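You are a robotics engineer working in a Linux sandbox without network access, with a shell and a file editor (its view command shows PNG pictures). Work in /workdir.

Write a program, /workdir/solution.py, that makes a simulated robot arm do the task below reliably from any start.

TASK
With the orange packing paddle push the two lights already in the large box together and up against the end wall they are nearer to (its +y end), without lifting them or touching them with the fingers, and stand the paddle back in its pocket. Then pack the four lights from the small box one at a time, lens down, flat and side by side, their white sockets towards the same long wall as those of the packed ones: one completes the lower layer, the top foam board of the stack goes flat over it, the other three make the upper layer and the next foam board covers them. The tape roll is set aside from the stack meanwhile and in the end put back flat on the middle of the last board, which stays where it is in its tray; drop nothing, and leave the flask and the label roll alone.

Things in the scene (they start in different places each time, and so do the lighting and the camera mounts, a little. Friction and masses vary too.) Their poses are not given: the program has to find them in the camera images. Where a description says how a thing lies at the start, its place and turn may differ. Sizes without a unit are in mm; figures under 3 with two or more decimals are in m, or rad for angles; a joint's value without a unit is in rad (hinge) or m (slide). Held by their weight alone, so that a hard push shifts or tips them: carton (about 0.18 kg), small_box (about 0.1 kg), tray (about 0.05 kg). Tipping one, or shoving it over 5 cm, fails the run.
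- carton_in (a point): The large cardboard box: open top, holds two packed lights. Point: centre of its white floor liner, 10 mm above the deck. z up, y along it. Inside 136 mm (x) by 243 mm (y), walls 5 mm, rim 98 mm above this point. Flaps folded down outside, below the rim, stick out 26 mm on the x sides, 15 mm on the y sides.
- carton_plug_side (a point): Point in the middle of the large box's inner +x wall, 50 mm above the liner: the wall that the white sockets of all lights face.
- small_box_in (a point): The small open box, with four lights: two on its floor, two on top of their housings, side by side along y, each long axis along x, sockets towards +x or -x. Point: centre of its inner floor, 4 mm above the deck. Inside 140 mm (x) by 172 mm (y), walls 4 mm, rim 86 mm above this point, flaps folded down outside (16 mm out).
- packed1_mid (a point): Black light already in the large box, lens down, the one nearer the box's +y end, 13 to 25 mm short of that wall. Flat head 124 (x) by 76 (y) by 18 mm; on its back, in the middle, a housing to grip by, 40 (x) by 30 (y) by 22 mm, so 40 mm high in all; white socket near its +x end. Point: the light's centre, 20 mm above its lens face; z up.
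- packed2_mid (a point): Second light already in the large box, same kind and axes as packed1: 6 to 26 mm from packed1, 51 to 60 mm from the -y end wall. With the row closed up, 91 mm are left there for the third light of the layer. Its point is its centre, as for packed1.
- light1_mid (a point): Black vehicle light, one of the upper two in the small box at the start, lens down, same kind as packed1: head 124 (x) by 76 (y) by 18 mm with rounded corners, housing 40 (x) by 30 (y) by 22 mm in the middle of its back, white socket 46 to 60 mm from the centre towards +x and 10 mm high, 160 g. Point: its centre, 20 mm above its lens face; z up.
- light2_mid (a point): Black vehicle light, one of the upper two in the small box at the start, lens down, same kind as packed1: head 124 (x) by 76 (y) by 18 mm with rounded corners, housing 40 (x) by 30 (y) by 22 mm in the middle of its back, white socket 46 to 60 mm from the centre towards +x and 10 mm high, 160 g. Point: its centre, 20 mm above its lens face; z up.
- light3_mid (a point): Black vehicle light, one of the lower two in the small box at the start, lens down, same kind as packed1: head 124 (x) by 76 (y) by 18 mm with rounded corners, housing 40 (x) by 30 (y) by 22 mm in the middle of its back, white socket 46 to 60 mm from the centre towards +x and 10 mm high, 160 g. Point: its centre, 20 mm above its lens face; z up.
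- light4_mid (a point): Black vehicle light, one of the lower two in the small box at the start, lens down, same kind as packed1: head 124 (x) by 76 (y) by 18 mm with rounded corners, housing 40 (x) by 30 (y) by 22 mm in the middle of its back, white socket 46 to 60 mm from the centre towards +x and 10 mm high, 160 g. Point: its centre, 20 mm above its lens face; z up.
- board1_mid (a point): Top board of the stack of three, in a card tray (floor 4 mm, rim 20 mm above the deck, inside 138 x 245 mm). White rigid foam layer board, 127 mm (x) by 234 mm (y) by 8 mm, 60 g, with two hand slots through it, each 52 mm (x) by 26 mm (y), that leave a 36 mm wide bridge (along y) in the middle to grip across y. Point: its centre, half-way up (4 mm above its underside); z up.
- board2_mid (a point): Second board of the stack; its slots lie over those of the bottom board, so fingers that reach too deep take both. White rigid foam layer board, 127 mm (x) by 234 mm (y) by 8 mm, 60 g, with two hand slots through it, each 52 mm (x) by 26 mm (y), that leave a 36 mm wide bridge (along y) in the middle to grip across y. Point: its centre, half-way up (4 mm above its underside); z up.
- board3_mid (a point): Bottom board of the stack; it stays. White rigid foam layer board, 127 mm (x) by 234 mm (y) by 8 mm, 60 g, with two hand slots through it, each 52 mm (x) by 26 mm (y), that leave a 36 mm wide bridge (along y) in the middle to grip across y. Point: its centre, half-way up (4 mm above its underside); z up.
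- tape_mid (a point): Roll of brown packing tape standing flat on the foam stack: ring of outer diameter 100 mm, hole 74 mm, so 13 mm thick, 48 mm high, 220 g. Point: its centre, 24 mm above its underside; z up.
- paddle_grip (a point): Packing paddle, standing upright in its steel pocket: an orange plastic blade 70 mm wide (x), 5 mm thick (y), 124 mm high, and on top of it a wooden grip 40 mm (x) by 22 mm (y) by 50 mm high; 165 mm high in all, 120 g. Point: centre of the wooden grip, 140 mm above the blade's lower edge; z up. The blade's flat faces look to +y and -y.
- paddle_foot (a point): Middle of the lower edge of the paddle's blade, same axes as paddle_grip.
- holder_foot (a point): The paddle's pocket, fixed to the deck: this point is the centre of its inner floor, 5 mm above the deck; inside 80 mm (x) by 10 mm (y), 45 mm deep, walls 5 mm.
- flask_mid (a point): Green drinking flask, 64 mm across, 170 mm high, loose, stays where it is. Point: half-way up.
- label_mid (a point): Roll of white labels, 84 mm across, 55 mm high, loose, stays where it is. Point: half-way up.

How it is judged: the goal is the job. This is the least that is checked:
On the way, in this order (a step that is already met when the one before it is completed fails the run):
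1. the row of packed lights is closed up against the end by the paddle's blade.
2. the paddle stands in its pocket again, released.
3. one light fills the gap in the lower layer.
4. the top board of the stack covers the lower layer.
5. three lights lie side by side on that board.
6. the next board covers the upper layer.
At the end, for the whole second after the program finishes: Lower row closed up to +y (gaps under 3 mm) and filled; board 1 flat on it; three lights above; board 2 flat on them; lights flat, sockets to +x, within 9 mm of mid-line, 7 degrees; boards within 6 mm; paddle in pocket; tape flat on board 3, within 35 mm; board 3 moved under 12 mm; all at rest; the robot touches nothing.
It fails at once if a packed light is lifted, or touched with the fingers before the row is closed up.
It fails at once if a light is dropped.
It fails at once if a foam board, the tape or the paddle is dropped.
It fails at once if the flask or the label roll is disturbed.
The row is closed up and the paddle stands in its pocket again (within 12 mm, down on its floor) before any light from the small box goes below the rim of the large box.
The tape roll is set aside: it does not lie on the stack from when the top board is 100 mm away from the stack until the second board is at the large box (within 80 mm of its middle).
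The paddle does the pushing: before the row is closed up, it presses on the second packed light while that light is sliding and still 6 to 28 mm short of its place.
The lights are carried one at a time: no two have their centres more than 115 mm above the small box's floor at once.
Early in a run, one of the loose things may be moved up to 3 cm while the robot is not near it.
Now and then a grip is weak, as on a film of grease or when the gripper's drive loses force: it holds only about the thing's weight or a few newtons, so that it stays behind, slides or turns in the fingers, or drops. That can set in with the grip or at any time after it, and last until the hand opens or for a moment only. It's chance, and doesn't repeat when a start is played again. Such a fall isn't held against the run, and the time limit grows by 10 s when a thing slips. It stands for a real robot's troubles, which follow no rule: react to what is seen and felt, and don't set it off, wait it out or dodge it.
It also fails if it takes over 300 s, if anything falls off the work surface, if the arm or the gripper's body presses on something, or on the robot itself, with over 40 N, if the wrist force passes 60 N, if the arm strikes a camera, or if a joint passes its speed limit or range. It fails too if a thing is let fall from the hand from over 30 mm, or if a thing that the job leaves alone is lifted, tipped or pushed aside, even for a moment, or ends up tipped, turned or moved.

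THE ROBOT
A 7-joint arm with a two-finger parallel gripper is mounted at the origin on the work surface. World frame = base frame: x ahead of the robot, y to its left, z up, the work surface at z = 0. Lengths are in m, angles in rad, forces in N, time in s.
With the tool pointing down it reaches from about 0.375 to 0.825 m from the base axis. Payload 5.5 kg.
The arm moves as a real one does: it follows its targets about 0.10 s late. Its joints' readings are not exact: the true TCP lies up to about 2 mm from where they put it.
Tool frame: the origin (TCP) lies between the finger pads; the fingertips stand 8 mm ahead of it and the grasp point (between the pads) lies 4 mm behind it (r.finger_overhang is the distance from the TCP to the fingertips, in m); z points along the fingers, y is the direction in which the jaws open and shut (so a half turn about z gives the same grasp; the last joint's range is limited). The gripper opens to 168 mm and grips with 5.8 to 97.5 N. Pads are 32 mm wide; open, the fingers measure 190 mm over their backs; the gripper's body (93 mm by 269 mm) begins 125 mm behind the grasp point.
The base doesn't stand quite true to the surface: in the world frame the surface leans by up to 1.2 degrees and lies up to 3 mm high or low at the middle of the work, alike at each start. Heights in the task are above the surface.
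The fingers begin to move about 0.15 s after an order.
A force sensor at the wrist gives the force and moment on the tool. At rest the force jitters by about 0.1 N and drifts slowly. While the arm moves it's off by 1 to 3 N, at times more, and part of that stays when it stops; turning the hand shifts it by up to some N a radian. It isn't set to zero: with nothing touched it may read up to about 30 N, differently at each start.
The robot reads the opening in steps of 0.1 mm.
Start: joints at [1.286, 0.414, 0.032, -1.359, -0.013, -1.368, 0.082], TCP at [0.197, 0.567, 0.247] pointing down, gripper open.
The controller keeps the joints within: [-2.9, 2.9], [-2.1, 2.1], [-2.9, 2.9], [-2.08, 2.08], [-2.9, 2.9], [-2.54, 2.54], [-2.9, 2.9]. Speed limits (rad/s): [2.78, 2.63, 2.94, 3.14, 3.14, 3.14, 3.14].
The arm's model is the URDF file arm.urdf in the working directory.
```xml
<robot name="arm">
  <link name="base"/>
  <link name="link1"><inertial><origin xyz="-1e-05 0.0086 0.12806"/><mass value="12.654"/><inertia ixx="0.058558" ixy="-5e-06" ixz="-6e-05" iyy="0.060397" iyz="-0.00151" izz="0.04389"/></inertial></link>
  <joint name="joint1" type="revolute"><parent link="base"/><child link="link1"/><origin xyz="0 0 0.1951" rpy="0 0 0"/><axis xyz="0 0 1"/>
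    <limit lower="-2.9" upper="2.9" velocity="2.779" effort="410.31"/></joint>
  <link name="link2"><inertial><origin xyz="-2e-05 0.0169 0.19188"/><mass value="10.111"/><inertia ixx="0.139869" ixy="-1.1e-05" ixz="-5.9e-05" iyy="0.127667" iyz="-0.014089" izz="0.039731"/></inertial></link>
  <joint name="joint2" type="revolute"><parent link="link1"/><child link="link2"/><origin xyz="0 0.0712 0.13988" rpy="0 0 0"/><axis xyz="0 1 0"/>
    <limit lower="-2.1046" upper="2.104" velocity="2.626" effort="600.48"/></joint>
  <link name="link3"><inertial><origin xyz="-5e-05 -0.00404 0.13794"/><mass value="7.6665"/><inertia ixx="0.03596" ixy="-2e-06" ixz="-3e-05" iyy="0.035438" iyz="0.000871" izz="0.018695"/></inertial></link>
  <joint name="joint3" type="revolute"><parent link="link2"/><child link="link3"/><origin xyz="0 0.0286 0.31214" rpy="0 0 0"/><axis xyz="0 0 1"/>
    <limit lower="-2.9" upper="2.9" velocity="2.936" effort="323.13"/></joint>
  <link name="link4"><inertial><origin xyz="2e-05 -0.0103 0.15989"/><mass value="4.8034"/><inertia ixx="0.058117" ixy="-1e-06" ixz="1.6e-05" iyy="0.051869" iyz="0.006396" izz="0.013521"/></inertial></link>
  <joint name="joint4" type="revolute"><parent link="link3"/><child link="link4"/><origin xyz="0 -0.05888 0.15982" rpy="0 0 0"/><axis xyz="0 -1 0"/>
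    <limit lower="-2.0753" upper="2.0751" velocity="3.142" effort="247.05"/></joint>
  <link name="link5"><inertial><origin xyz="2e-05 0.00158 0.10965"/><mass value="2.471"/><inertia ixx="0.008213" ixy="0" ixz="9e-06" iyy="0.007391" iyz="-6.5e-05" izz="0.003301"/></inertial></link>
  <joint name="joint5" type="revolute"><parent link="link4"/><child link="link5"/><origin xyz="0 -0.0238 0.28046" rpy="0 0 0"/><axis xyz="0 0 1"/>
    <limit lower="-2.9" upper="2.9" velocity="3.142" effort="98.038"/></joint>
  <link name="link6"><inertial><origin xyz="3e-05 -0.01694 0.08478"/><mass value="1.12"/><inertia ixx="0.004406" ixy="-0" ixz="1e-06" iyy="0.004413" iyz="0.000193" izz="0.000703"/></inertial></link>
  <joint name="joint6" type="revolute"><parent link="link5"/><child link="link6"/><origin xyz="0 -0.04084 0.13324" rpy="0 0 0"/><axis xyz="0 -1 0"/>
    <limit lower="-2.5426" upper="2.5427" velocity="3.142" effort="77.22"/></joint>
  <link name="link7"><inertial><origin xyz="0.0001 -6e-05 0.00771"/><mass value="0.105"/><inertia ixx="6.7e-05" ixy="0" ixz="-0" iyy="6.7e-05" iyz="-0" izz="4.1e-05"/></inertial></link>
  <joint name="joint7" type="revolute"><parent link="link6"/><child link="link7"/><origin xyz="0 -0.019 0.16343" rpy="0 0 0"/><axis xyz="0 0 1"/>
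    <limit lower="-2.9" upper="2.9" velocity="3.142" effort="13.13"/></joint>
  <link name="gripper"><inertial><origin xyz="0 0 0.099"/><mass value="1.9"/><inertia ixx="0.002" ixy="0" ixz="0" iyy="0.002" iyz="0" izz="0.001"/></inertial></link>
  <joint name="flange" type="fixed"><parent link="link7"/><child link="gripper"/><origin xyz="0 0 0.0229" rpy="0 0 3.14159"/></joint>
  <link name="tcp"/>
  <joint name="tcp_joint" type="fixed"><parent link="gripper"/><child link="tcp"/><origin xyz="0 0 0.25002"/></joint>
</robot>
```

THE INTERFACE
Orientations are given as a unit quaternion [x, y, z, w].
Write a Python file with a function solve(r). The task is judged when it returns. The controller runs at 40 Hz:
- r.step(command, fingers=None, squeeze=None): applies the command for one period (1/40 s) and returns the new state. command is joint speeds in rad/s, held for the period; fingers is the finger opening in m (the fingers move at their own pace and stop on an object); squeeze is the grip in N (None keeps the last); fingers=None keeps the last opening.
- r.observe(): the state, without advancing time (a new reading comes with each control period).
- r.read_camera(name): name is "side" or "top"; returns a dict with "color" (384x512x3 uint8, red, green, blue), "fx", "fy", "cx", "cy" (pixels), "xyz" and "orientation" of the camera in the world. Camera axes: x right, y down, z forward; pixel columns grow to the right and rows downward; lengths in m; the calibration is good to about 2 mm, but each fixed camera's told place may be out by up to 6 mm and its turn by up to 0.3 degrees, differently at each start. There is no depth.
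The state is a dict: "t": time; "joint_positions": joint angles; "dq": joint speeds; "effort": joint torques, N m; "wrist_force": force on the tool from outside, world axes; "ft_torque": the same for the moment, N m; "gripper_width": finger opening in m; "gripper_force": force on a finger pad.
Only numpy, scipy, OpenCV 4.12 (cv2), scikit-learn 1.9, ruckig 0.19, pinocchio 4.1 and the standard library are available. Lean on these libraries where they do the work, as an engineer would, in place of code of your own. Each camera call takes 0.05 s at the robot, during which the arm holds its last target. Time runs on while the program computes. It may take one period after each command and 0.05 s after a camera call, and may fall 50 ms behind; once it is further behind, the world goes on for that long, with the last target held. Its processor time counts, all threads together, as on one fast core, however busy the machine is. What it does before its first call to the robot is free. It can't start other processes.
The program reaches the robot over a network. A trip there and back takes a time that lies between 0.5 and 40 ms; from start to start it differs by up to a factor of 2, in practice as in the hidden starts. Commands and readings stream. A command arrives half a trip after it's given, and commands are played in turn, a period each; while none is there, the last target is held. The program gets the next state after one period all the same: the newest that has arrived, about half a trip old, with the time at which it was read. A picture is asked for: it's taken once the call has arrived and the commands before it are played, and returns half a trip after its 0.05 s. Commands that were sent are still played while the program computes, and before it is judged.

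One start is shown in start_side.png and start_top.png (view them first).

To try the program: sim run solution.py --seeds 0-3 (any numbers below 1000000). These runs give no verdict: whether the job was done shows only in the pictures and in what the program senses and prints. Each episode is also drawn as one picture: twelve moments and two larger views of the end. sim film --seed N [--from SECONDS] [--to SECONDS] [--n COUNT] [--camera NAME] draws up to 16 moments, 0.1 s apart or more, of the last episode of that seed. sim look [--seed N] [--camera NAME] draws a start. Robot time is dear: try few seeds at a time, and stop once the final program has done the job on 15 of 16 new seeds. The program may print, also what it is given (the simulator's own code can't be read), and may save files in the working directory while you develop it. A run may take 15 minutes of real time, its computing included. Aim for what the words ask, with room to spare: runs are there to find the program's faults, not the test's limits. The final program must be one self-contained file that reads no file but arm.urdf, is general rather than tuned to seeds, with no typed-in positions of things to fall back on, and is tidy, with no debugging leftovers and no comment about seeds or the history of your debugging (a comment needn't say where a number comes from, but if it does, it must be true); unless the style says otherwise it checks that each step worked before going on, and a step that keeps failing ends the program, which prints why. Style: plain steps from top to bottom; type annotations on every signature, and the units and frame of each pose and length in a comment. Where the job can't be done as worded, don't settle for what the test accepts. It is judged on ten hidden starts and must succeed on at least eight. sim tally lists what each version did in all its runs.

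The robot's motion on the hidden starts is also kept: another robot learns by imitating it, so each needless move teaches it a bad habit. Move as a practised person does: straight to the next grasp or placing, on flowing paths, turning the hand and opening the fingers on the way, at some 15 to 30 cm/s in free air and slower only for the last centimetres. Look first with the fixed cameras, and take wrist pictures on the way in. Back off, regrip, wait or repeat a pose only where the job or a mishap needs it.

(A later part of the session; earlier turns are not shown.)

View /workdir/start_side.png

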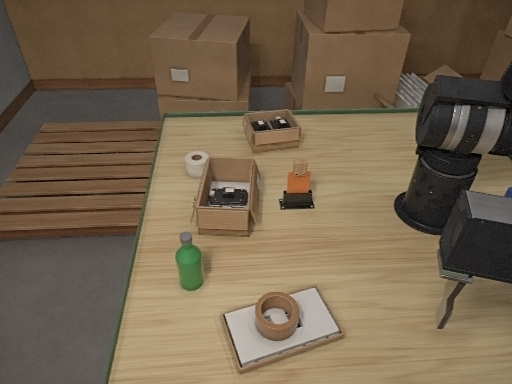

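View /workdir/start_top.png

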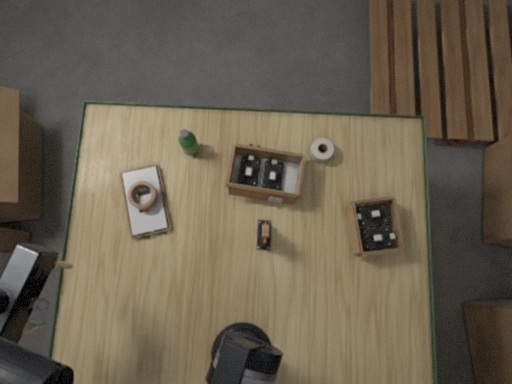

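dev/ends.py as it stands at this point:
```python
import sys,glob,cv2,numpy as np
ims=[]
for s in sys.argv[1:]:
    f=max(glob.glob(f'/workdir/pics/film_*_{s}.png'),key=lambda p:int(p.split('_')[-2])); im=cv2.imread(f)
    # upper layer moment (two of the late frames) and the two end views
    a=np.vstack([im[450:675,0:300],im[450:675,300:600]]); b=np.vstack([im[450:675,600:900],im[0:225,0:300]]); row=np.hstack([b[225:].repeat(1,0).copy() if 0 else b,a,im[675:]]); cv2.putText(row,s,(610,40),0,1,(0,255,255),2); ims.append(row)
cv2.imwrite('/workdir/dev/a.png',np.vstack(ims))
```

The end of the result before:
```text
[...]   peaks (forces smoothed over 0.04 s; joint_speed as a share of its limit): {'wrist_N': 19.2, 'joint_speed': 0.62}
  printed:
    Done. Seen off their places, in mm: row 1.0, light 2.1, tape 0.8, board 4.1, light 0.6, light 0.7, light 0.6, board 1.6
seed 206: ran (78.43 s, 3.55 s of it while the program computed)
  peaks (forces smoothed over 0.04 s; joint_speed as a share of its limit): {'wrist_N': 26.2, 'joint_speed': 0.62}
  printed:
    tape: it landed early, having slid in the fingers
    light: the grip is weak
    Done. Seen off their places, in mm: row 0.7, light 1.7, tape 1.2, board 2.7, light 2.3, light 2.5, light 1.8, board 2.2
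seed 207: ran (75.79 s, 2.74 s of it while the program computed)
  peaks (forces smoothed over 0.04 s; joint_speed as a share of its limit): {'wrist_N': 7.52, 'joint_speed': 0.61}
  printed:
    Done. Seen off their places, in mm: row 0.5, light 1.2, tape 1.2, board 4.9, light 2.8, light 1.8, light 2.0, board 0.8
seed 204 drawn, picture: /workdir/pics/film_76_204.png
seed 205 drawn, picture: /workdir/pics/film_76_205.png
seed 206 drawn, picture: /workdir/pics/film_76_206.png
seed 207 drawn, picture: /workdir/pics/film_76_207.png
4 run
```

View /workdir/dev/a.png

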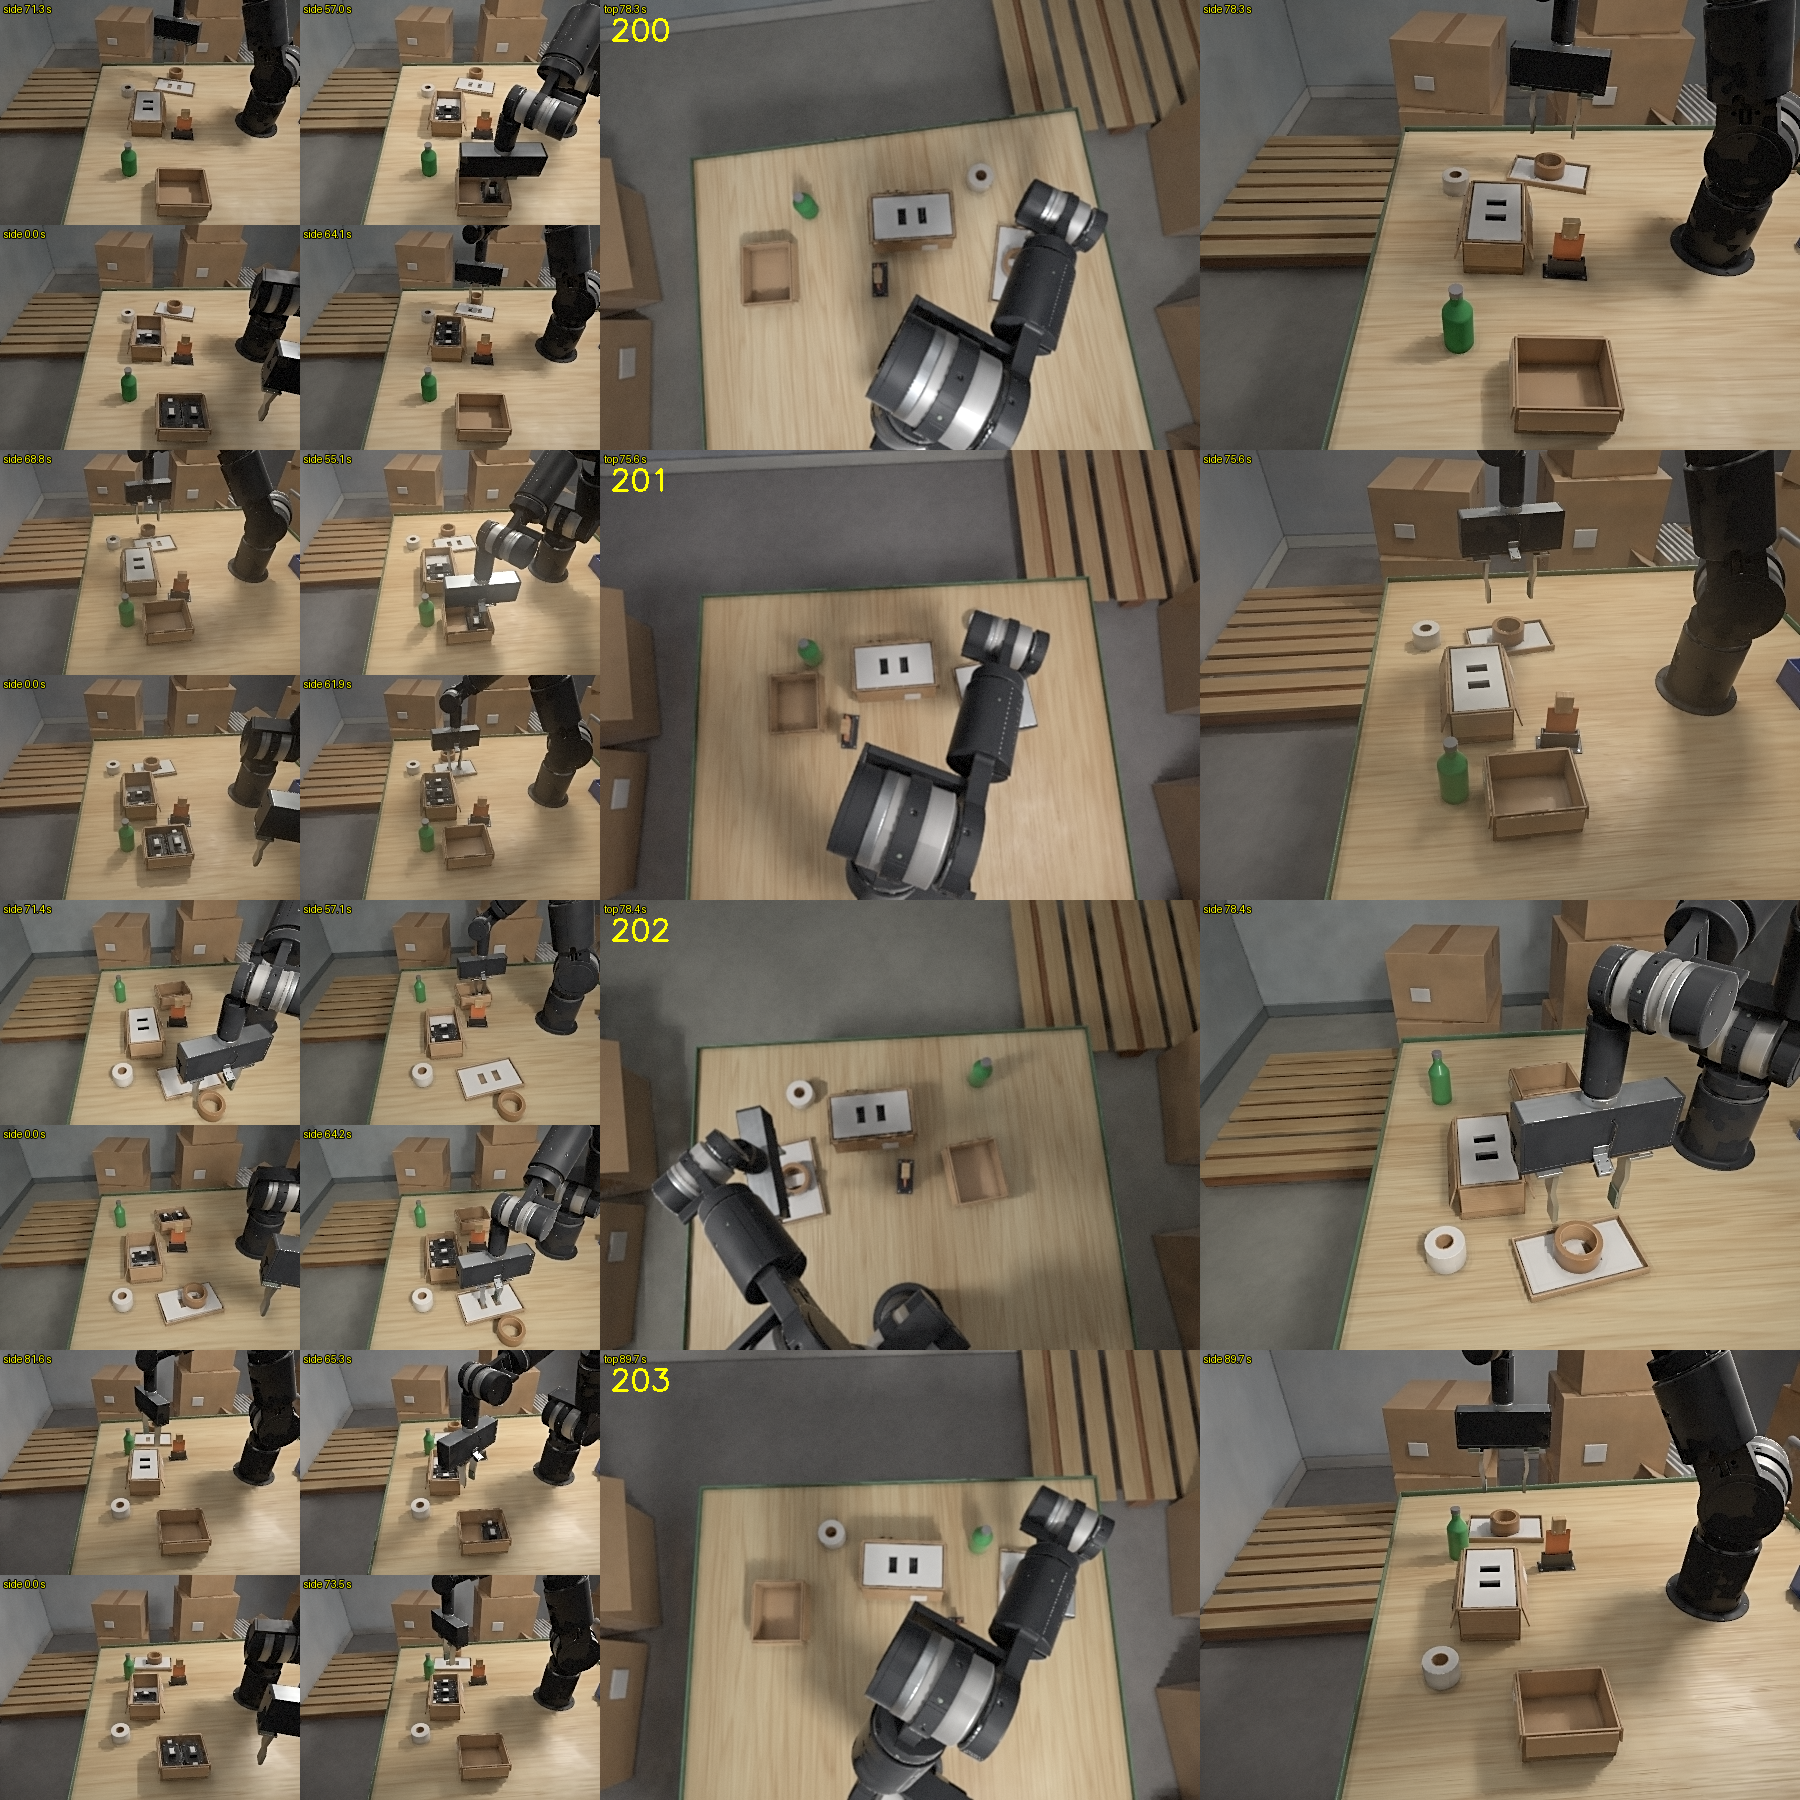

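```bash
cd /workdir; python3 dev/ends.py 204 205 206 207; sim run solution.py --seeds 208-211
```

View /workdir/dev/a.png

```text
seed 208: ran (77.34 s, 3.05 s of it while the program computed)
  peaks (forces smoothed over 0.04 s; joint_speed as a share of its limit): {'wrist_N': 16.44, 'joint_speed': 0.6}
  printed:
    board: the grip is weak
    Done. Seen off their places, in mm: row 1.2, light 2.5, tape 0.7, board 1.0, light 0.9, light 1.2, light 0.8, board 0.8
seed 209: ran (76.5 s, 2.52 s of it while the program computed)
  peaks (forces smoothed over 0.04 s; joint_speed as a share of its limit): {'wrist_N': 13.56, 'joint_speed': 0.62}
  printed:
    Done. Seen off their places, in mm: row -0.1, light 1.1, tape 0.8, board 3.3, light 0.9, light 1.8, light 1.0, board 1.5
seed 210: ran (79.53 s, 3.61 s of it while the program computed)
  peaks (forces smoothed over 0.04 s; joint_speed as a share of its limit): {'wrist_N': 8.95, 'joint_speed': 0.61}
  printed:
    Done. Seen off their places, in mm: row 0.3, light 1.0, tape 0.2, board 4.2, light 0.5, light 1.7, light 1.6, board 0.7
seed 211: ran (79.27 s, 4.02 s of it while the program computed)
  peaks (forces smoothed over 0.04 s; joint_speed as a share of its limit): {'wrist_N': 13.91, 'joint_speed': 0.61}
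  printed:
    light: the grip is weak
    Done. Seen off their places, in mm: row 0.5, light 3.9, tape 1.2, board 3.0, light 0.8, light 1.6, light 1.0, board 1.5
seed 208 drawn, picture: /workdir/pics/film_80_208.png
seed 209 drawn, picture: /workdir/pics/film_80_209.png
seed 210 drawn, picture: /workdir/pics/film_80_210.png
seed 211 drawn, picture: /workdir/pics/film_80_211.png
4 run
```

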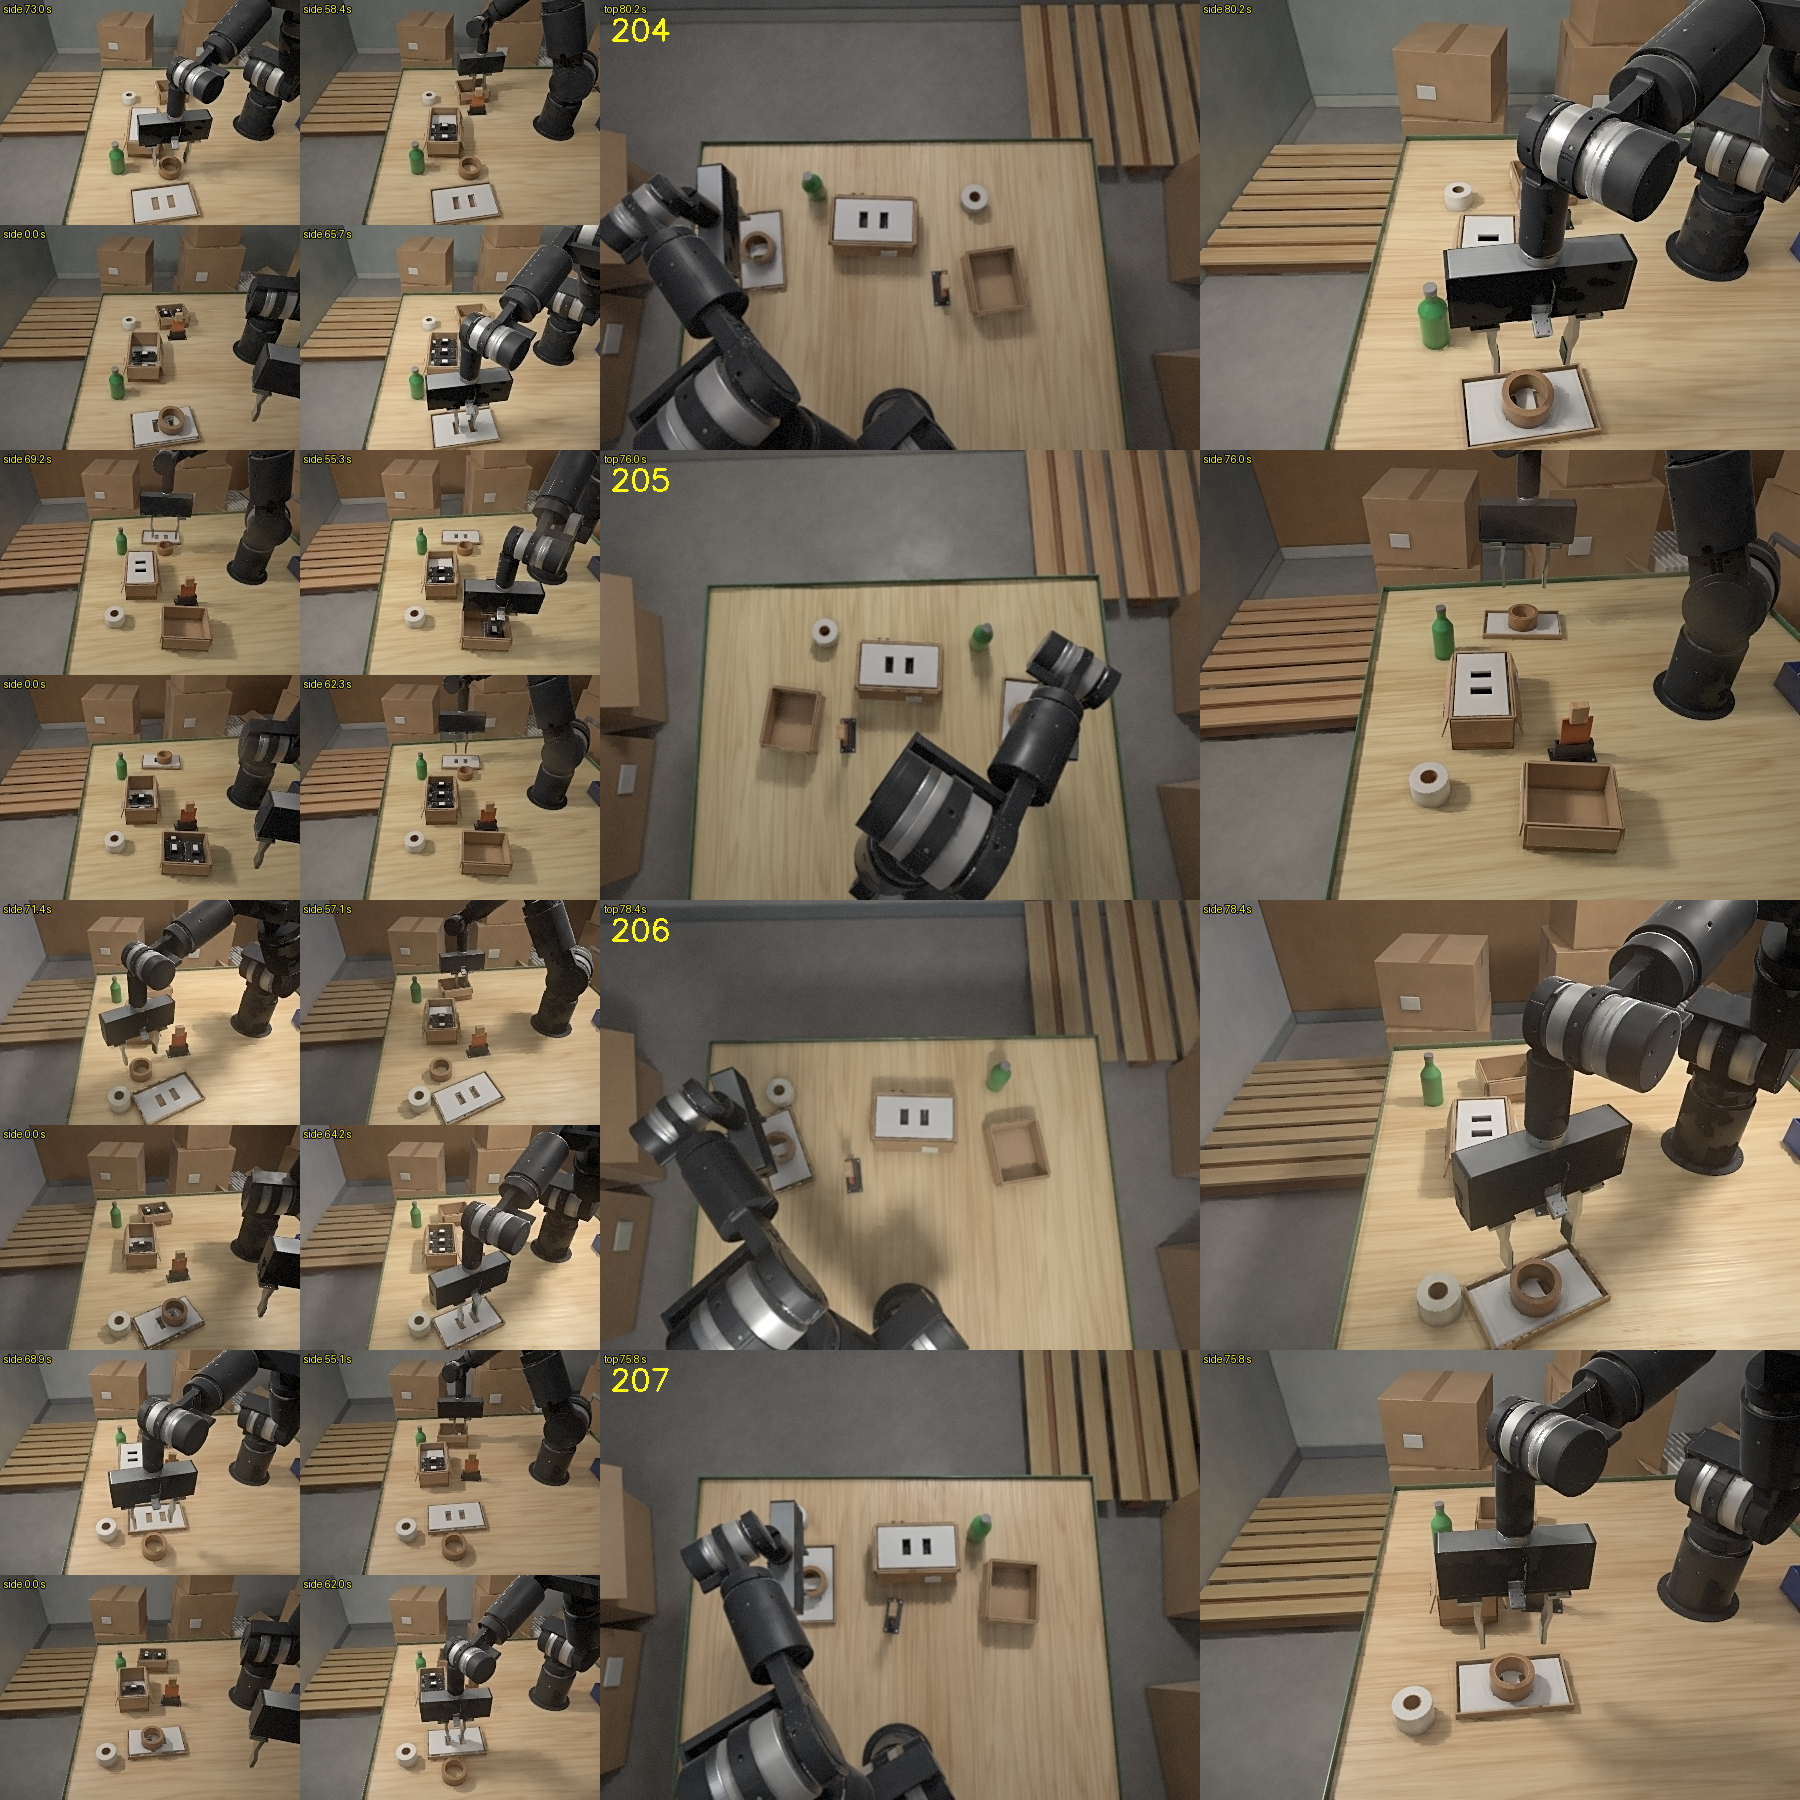

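```bash
cd /workdir; python3 dev/ends.py 208 209 210 211; cp dev/a.png dev/c.png; sim run solution.py --seeds 212-215; python3 dev/ends.py 212 213 214 215; sim tally | tail -8
```

View /workdir/dev/c.png

View /workdir/dev/a.png

```text
seed 212: ran (80.56 s, 3.53 s of it while the program computed)
  peaks (forces smoothed over 0.04 s; joint_speed as a share of its limit): {'wrist_N': 26.39, 'joint_speed': 0.58}
  printed:
    tape: it landed early, having slid in the fingers
    Done. Seen off their places, in mm: row 0.6, light 0.7, tape 2.1, board 2.7, light 1.7, light 0.8, light 3.1, board 3.2
seed 213: ran (76.45 s, 2.95 s of it while the program computed)
  peaks (forces smoothed over 0.04 s; joint_speed as a share of its limit): {'wrist_N': 15.7, 'joint_speed': 0.62}
  printed:
    Done. Seen off their places, in mm: row -0.4, light 2.9, tape 0.9, board 1.1, light 0.7, light 1.0, light 0.8, board 1.4
seed 214: ran (76.91 s, 3.51 s of it while the program computed)
  peaks (forces smoothed over 0.04 s; joint_speed as a share of its limit): {'wrist_N': 8.02, 'joint_speed': 0.58}
  printed:
    Done. Seen off their places, in mm: row 1.2, light 1.7, tape 1.2, board 2.1, light 2.0, light 1.3, light 1.8, board 1.0
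seed 215: ran (78.33 s, 3.42 s of it while the program computed)
  peaks (forces smoothed over 0.04 s; joint_speed as a share of its limit): {'wrist_N': 23.59, 'joint_speed': 0.63}
  printed:
    light: it landed early, having slid in the fingers
    Done. Seen off their places, in mm: row 1.2, light 2.5, tape 0.9, board 1.3, light 1.5, light 2.0, light 1.9, board 1.2
seed 212 drawn, picture: /workdir/pics/film_84_212.png
seed 213 drawn, picture: /workdir/pics/film_84_213.png
seed 214 drawn, picture: /workdir/pics/film_84_214.png
seed 215 drawn, picture: /workdir/pics/film_84_215.png
4 run
version 5, dev/probe2.py: 5 runs, on seeds 1-5; peak wrist force 21 N, highest fall 0 mm, largest shift of a thing to be left alone 4 mm
version 6, dev/wrap.py: 5 runs, on seeds 0-3; peak wrist force 27 N, highest fall 0 mm, largest shift of a thing to be left alone 6 mm
version 7, dev/wrap.py: 11 runs, on seeds 3-12; peak wrist force 30 N, highest fall 152 mm, largest shift of a thing to be left alone 14 mm
version 8, dev/wrap.py: 4 runs, on seeds 11-14; peak wrist force 37 N, highest fall 106 mm, largest shift of a thing to be left alone 4 mm
version 9, dev/wrap.py: 4 runs, on seeds 15-18; peak wrist force 25 N, highest fall 0 mm, largest shift of a thing to be left alone 6 mm
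version 10, dev/wrap.py: 7 runs, on seeds 19-20,100,102-103; peak wrist force 33 N, highest fall 50 mm, largest shift of a thing to be left alone 6 mm
version 11, solution.py: 4 runs, on seeds 100-103; peak wrist force 35 N, highest fall 10 mm, largest shift of a thing to be left alone 3 mm
version 12, solution.py as it stands: 16 runs, on seeds 200-215; peak wrist force 26 N, highest fall 7 mm, largest shift of a thing to be left alone 5 mm
```

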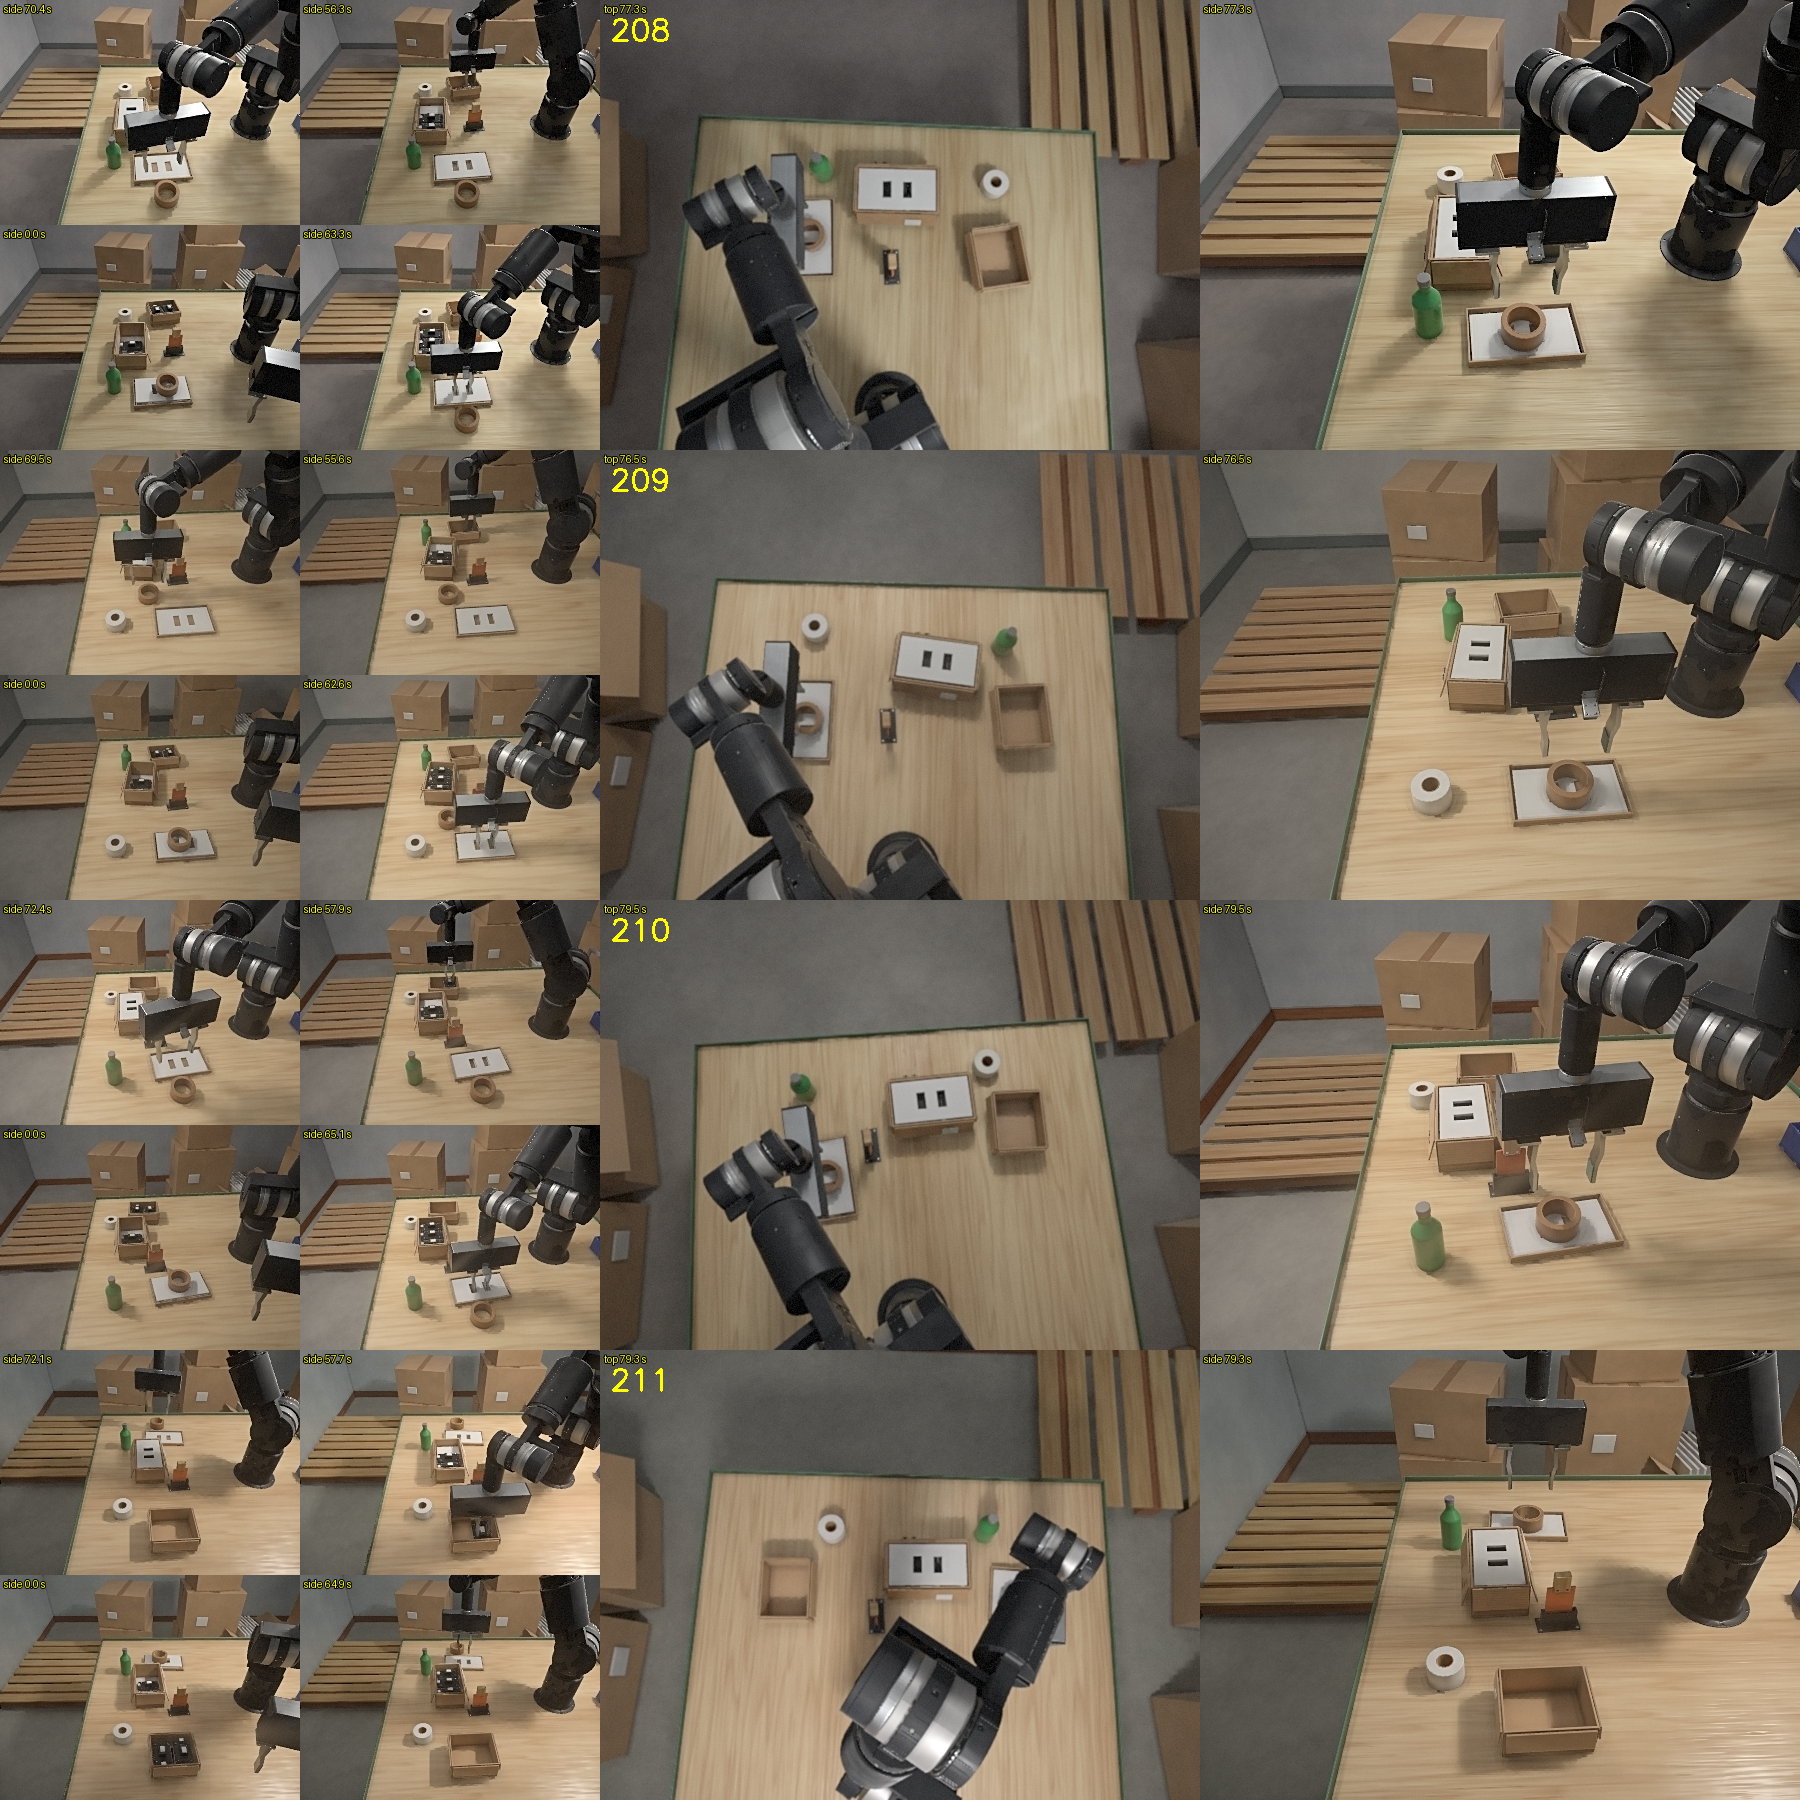

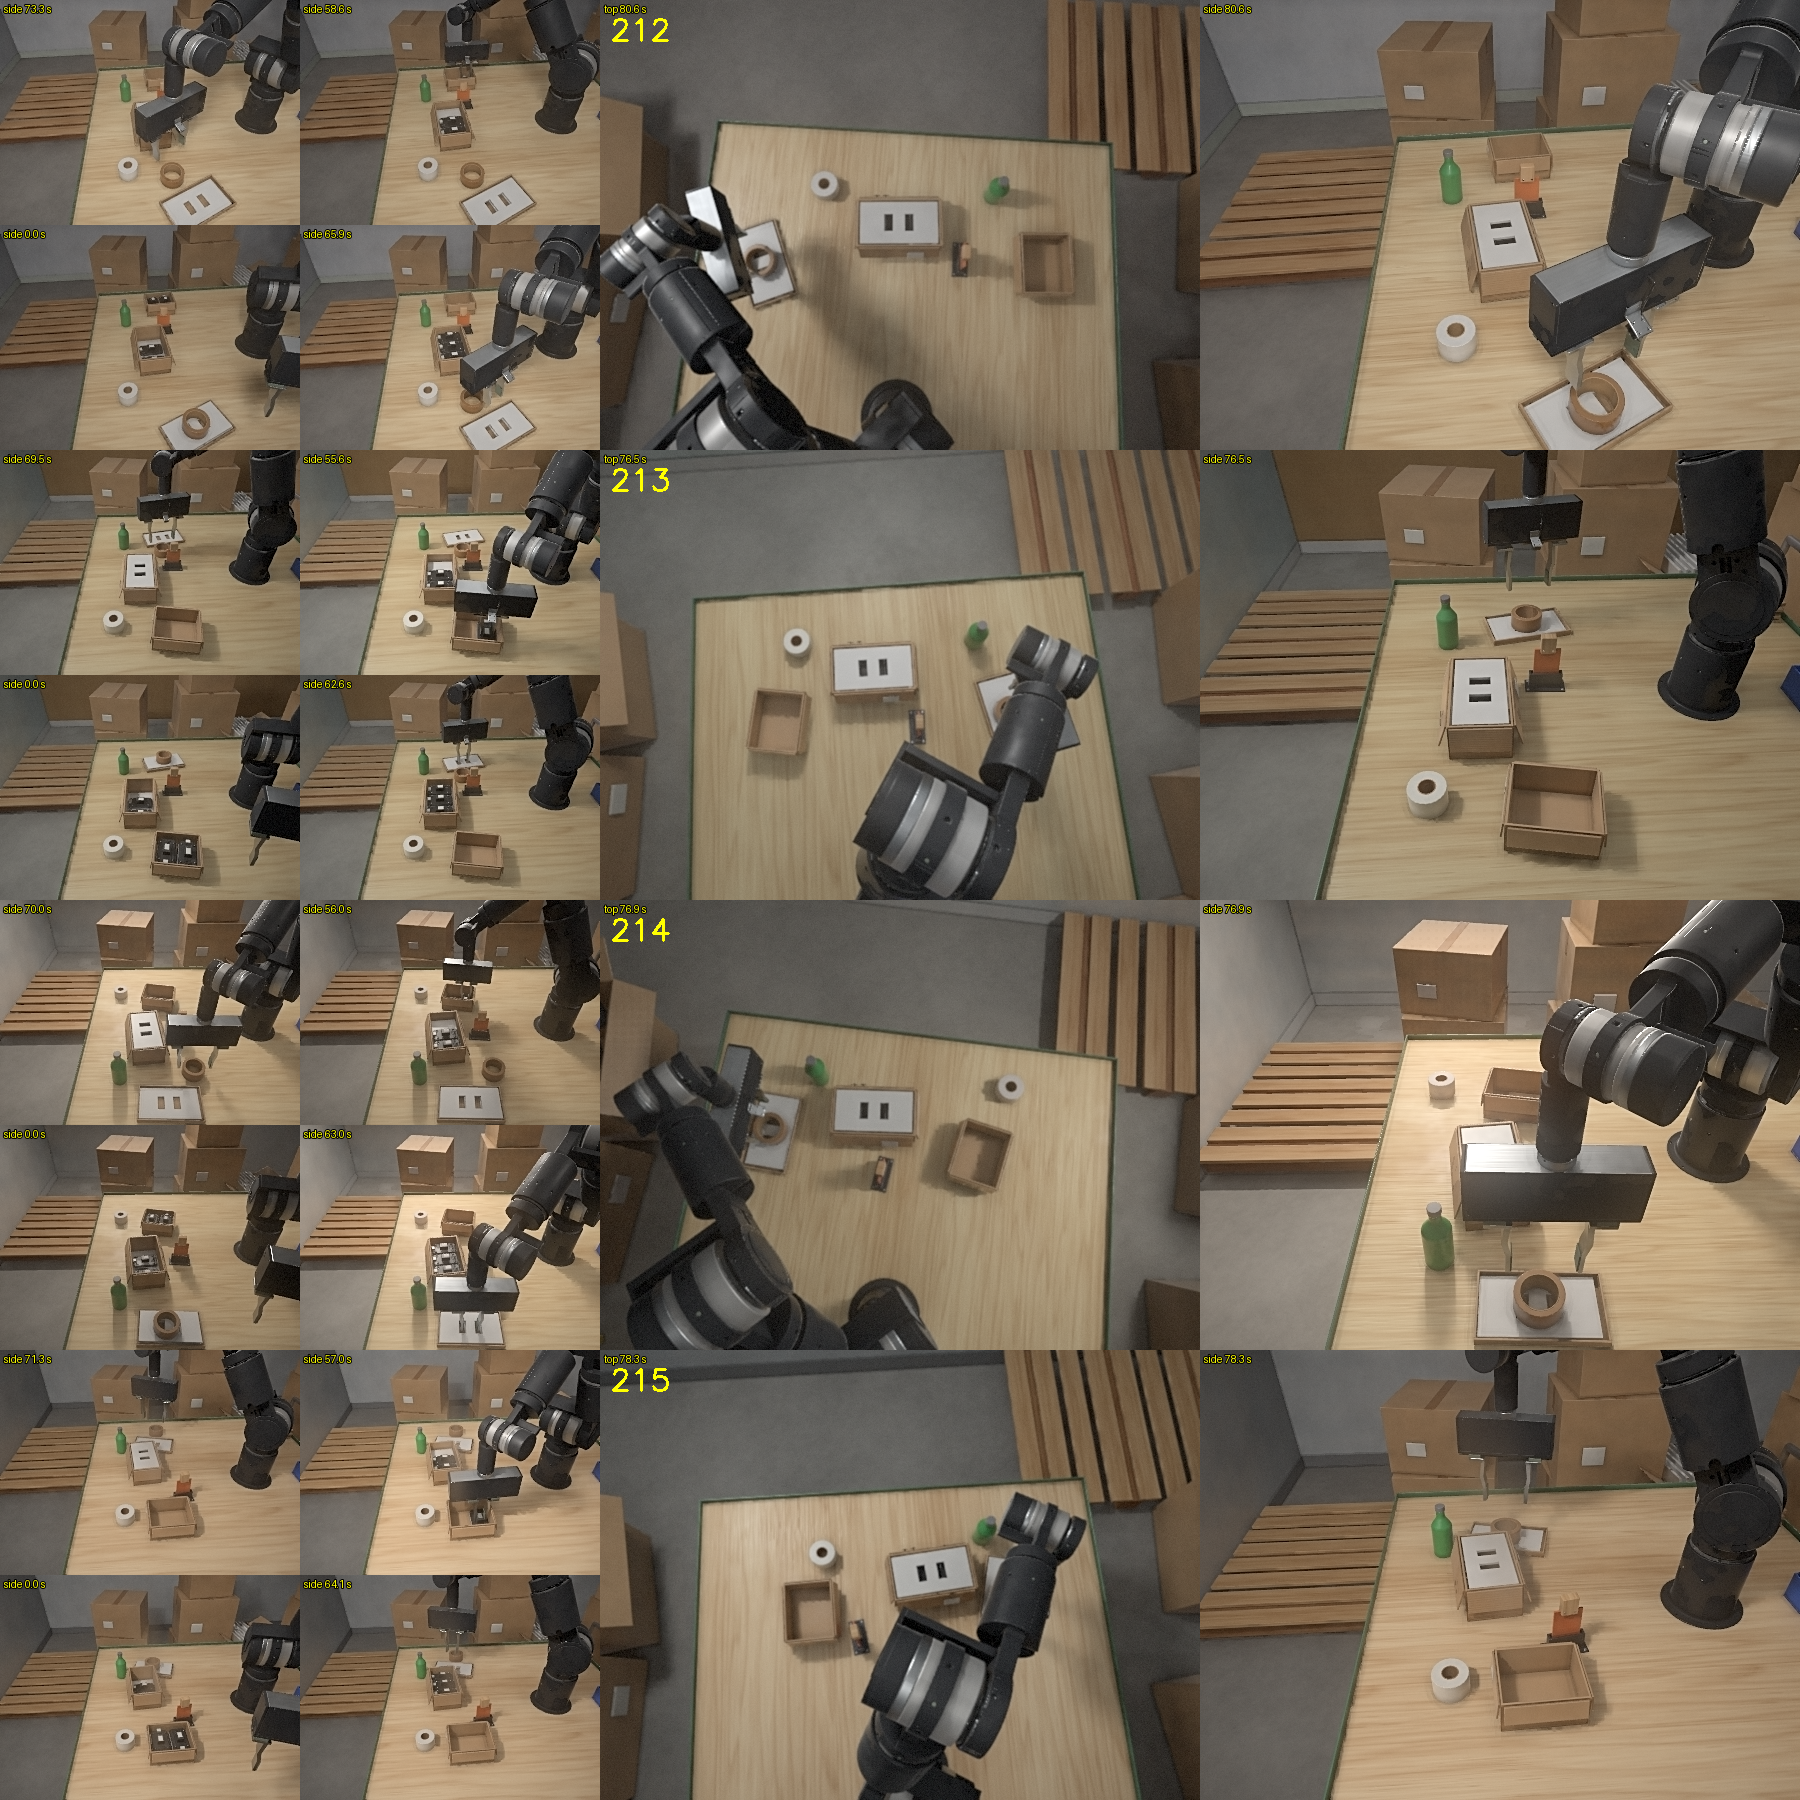

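```bash
cd /workdir; cat > dev/still.py <<'E'
import glob,cv2,numpy as np
for s in range(200,216):
    im=cv2.imread(glob.glob(f'/workdir/pics/film_*_{s}.png')[0]).astype(np.float32)
    fr=[im[i//4*225:i//4*225+225,i%4*300:i%4*300+300] for i in range(12)]; a=fr[0]; b,g,r=cv2.split(a)
    green=cv2.blur(g-r,(7,15)); green[:50]=-99; fl=cv2.minMaxLoc(green)[3]
    wh=((b>.85*r)&(b>95)).astype('u1'); wh[:,140:]=0; wh[:70]=0
    n,lab,st,ce=cv2.connectedComponentsWithStats(wh); wood=cv2.blur((r-b>35).astype('f4'),(41,41))
    c=[i for i in range(1,n) if 60<st[i,4]<520 and .6<st[i,2]/st[i,3]<1.5 and st[i,2]<28]
    lr=tuple(int(v) for v in ce[max(c,key=lambda i:wood[int(ce[i][1]),int(ce[i][0])])]) if c else None
    out=[]
    for p,h in((fl,(8,14)),(lr,(9,9))):
        if p is None: out.append(None); continue
        w=lambda f,m:f[p[1]-h[1]-m:p[1]+h[1]+m,p[0]-h[0]-m:p[0]+h[0]+m]
        up=lambda x:cv2.resize(x,None,fx=8,fy=8,interpolation=cv2.INTER_CUBIC)
        for f in fr[::-1]:
            sc=cv2.matchTemplate(up(w(f,3)),up(w(a,0)),cv2.TM_CCOEFF_NORMED); _,m,_,l=cv2.minMaxLoc(sc)
            if m>.9: break
        out.append((p,[i for i,x in enumerate(fr) if x is f][0],((np.array(l)-24)/8).tolist()))
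    print(s,out)
E
python3 dev/still.py; grep -niE "seed|debug|todo|pickle|open\(" solution.py; python3 - <<'E'
import ast
t=ast.parse(open('/workdir/solution.py').read())
print('unannotated:',[n.name for n in ast.walk(t) if isinstance(n,ast.FunctionDef) and (n.returns is None or any(a.annotation is None and a.arg!='self' for a in n.args.args))])
E
wc -l solution.py; sim tally | tail -1
```

```text
unannotated: []
1847 solution.py
version 12, solution.py as it stands: 16 runs, on seeds 200-215; peak wrist force 26 N, highest fall 7 mm, largest shift of a thing to be left alone 5 mm
Traceback (most recent call last):
  File "/workdir/dev/still.py", line 16, in <module>
    sc=cv2.matchTemplate(up(w(f,3)),up(w(a,0)),cv2.TM_CCOEFF_NORMED); _,m,_,l=cv2.minMaxLoc(sc)
                         ~~^^^^^^^^
  File "/workdir/dev/still.py", line 14, in <lambda>
    up=lambda x:cv2.resize(x,None,fx=8,fy=8,interpolation=cv2.INTER_CUBIC)
                ~~~~~~~~~~^^^^^^^^^^^^^^^^^^^^^^^^^^^^^^^^^^^^^^^^^^^^^^^^
cv2.error: OpenCV(4.12.0) /io/opencv/modules/imgproc/src/resize.cpp:4208: error: (-215:Assertion failed) !ssize.empty() in function 'resize'
```

```bash
cd /workdir; sed -i 's/wh\[:,140:\]=0/wh[:,140:]=0; wh[:,:85]=0; wh[208:]=0/; s/green\[:50\]=-99/green[:50]=-99; green[:,:85]=-99; green[:,170:]=-99; green[205:]=-99/' dev/still.py; python3 dev/still.py
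```

```text
200 [((130, 159), 11, [0.0, 0.125]), None]
201 [((128, 159), 11, [0.125, -0.125]), None]
202 [((120, 91), 11, [0.125, 0.0]), ((122, 174), 11, [0.0, 0.0])]
203 [((129, 91), 9, [0.0, 0.125]), ((120, 154), 11, [0.0, 0.0])]
204 [((114, 157), 11, [0.0, 0.0]), ((127, 96), 11, [0.0, 0.0])]
205 [((120, 92), 11, [0.0, 0.0]), ((113, 164), 11, [0.0, 0.0])]
206 [((116, 90), 11, [0.0, 0.0]), ((119, 196), 11, [0.0, 0.0])]
207 [((119, 87), 9, [0.0, 0.125]), ((105, 176), 11, [0.0, 0.0])]
208 [((114, 152), 11, [0.0, 0.0]), None]
209 [((125, 82), 9, [0.0, -0.125]), ((114, 168), 11, [0.0, 0.0])]
210 [((111, 167), 11, [0.0, 0.0]), None]
211 [((126, 88), 11, [0.0, 0.0]), ((122, 156), 11, [0.0, 0.125])]
212 [((125, 90), 11, [0.0, 0.0]), ((127, 168), 11, [0.0, 0.0])]
213 [((122, 87), 11, [0.0, 0.0]), ((112, 168), 11, [0.0, 0.0])]
214 [((120, 168), 11, [0.0, 0.125]), None]
215 [((120, 92), 11, [0.0, 0.0]), ((124, 162), 11, [0.0, 0.0])]
```

```bash
cd /workdir; sed -i 's/^    out=\[\]/    lr=lr or {200:(127,91),201:(112,92),208:(125,89),210:(110,98),214:(121,93)}[s]; out=[]/' dev/still.py; python3 dev/still.py | grep -E "^(200|201|208|210|214)"
```

```text
200 [((130, 159), 11, [0.0, 0.125]), ((127, 91), 8, [0.0, 0.0])]
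201 [((128, 159), 11, [0.125, -0.125]), ((112, 92), 11, [0.0, 0.0])]
208 [((114, 152), 11, [0.0, 0.0]), ((125, 89), 11, [0.0, 0.0])]
210 [((111, 167), 11, [0.0, 0.0]), ((110, 98), 11, [0.0, 0.0])]
214 [((120, 168), 11, [0.0, 0.125]), ((121, 93), 11, [0.0, 0.0])]
```

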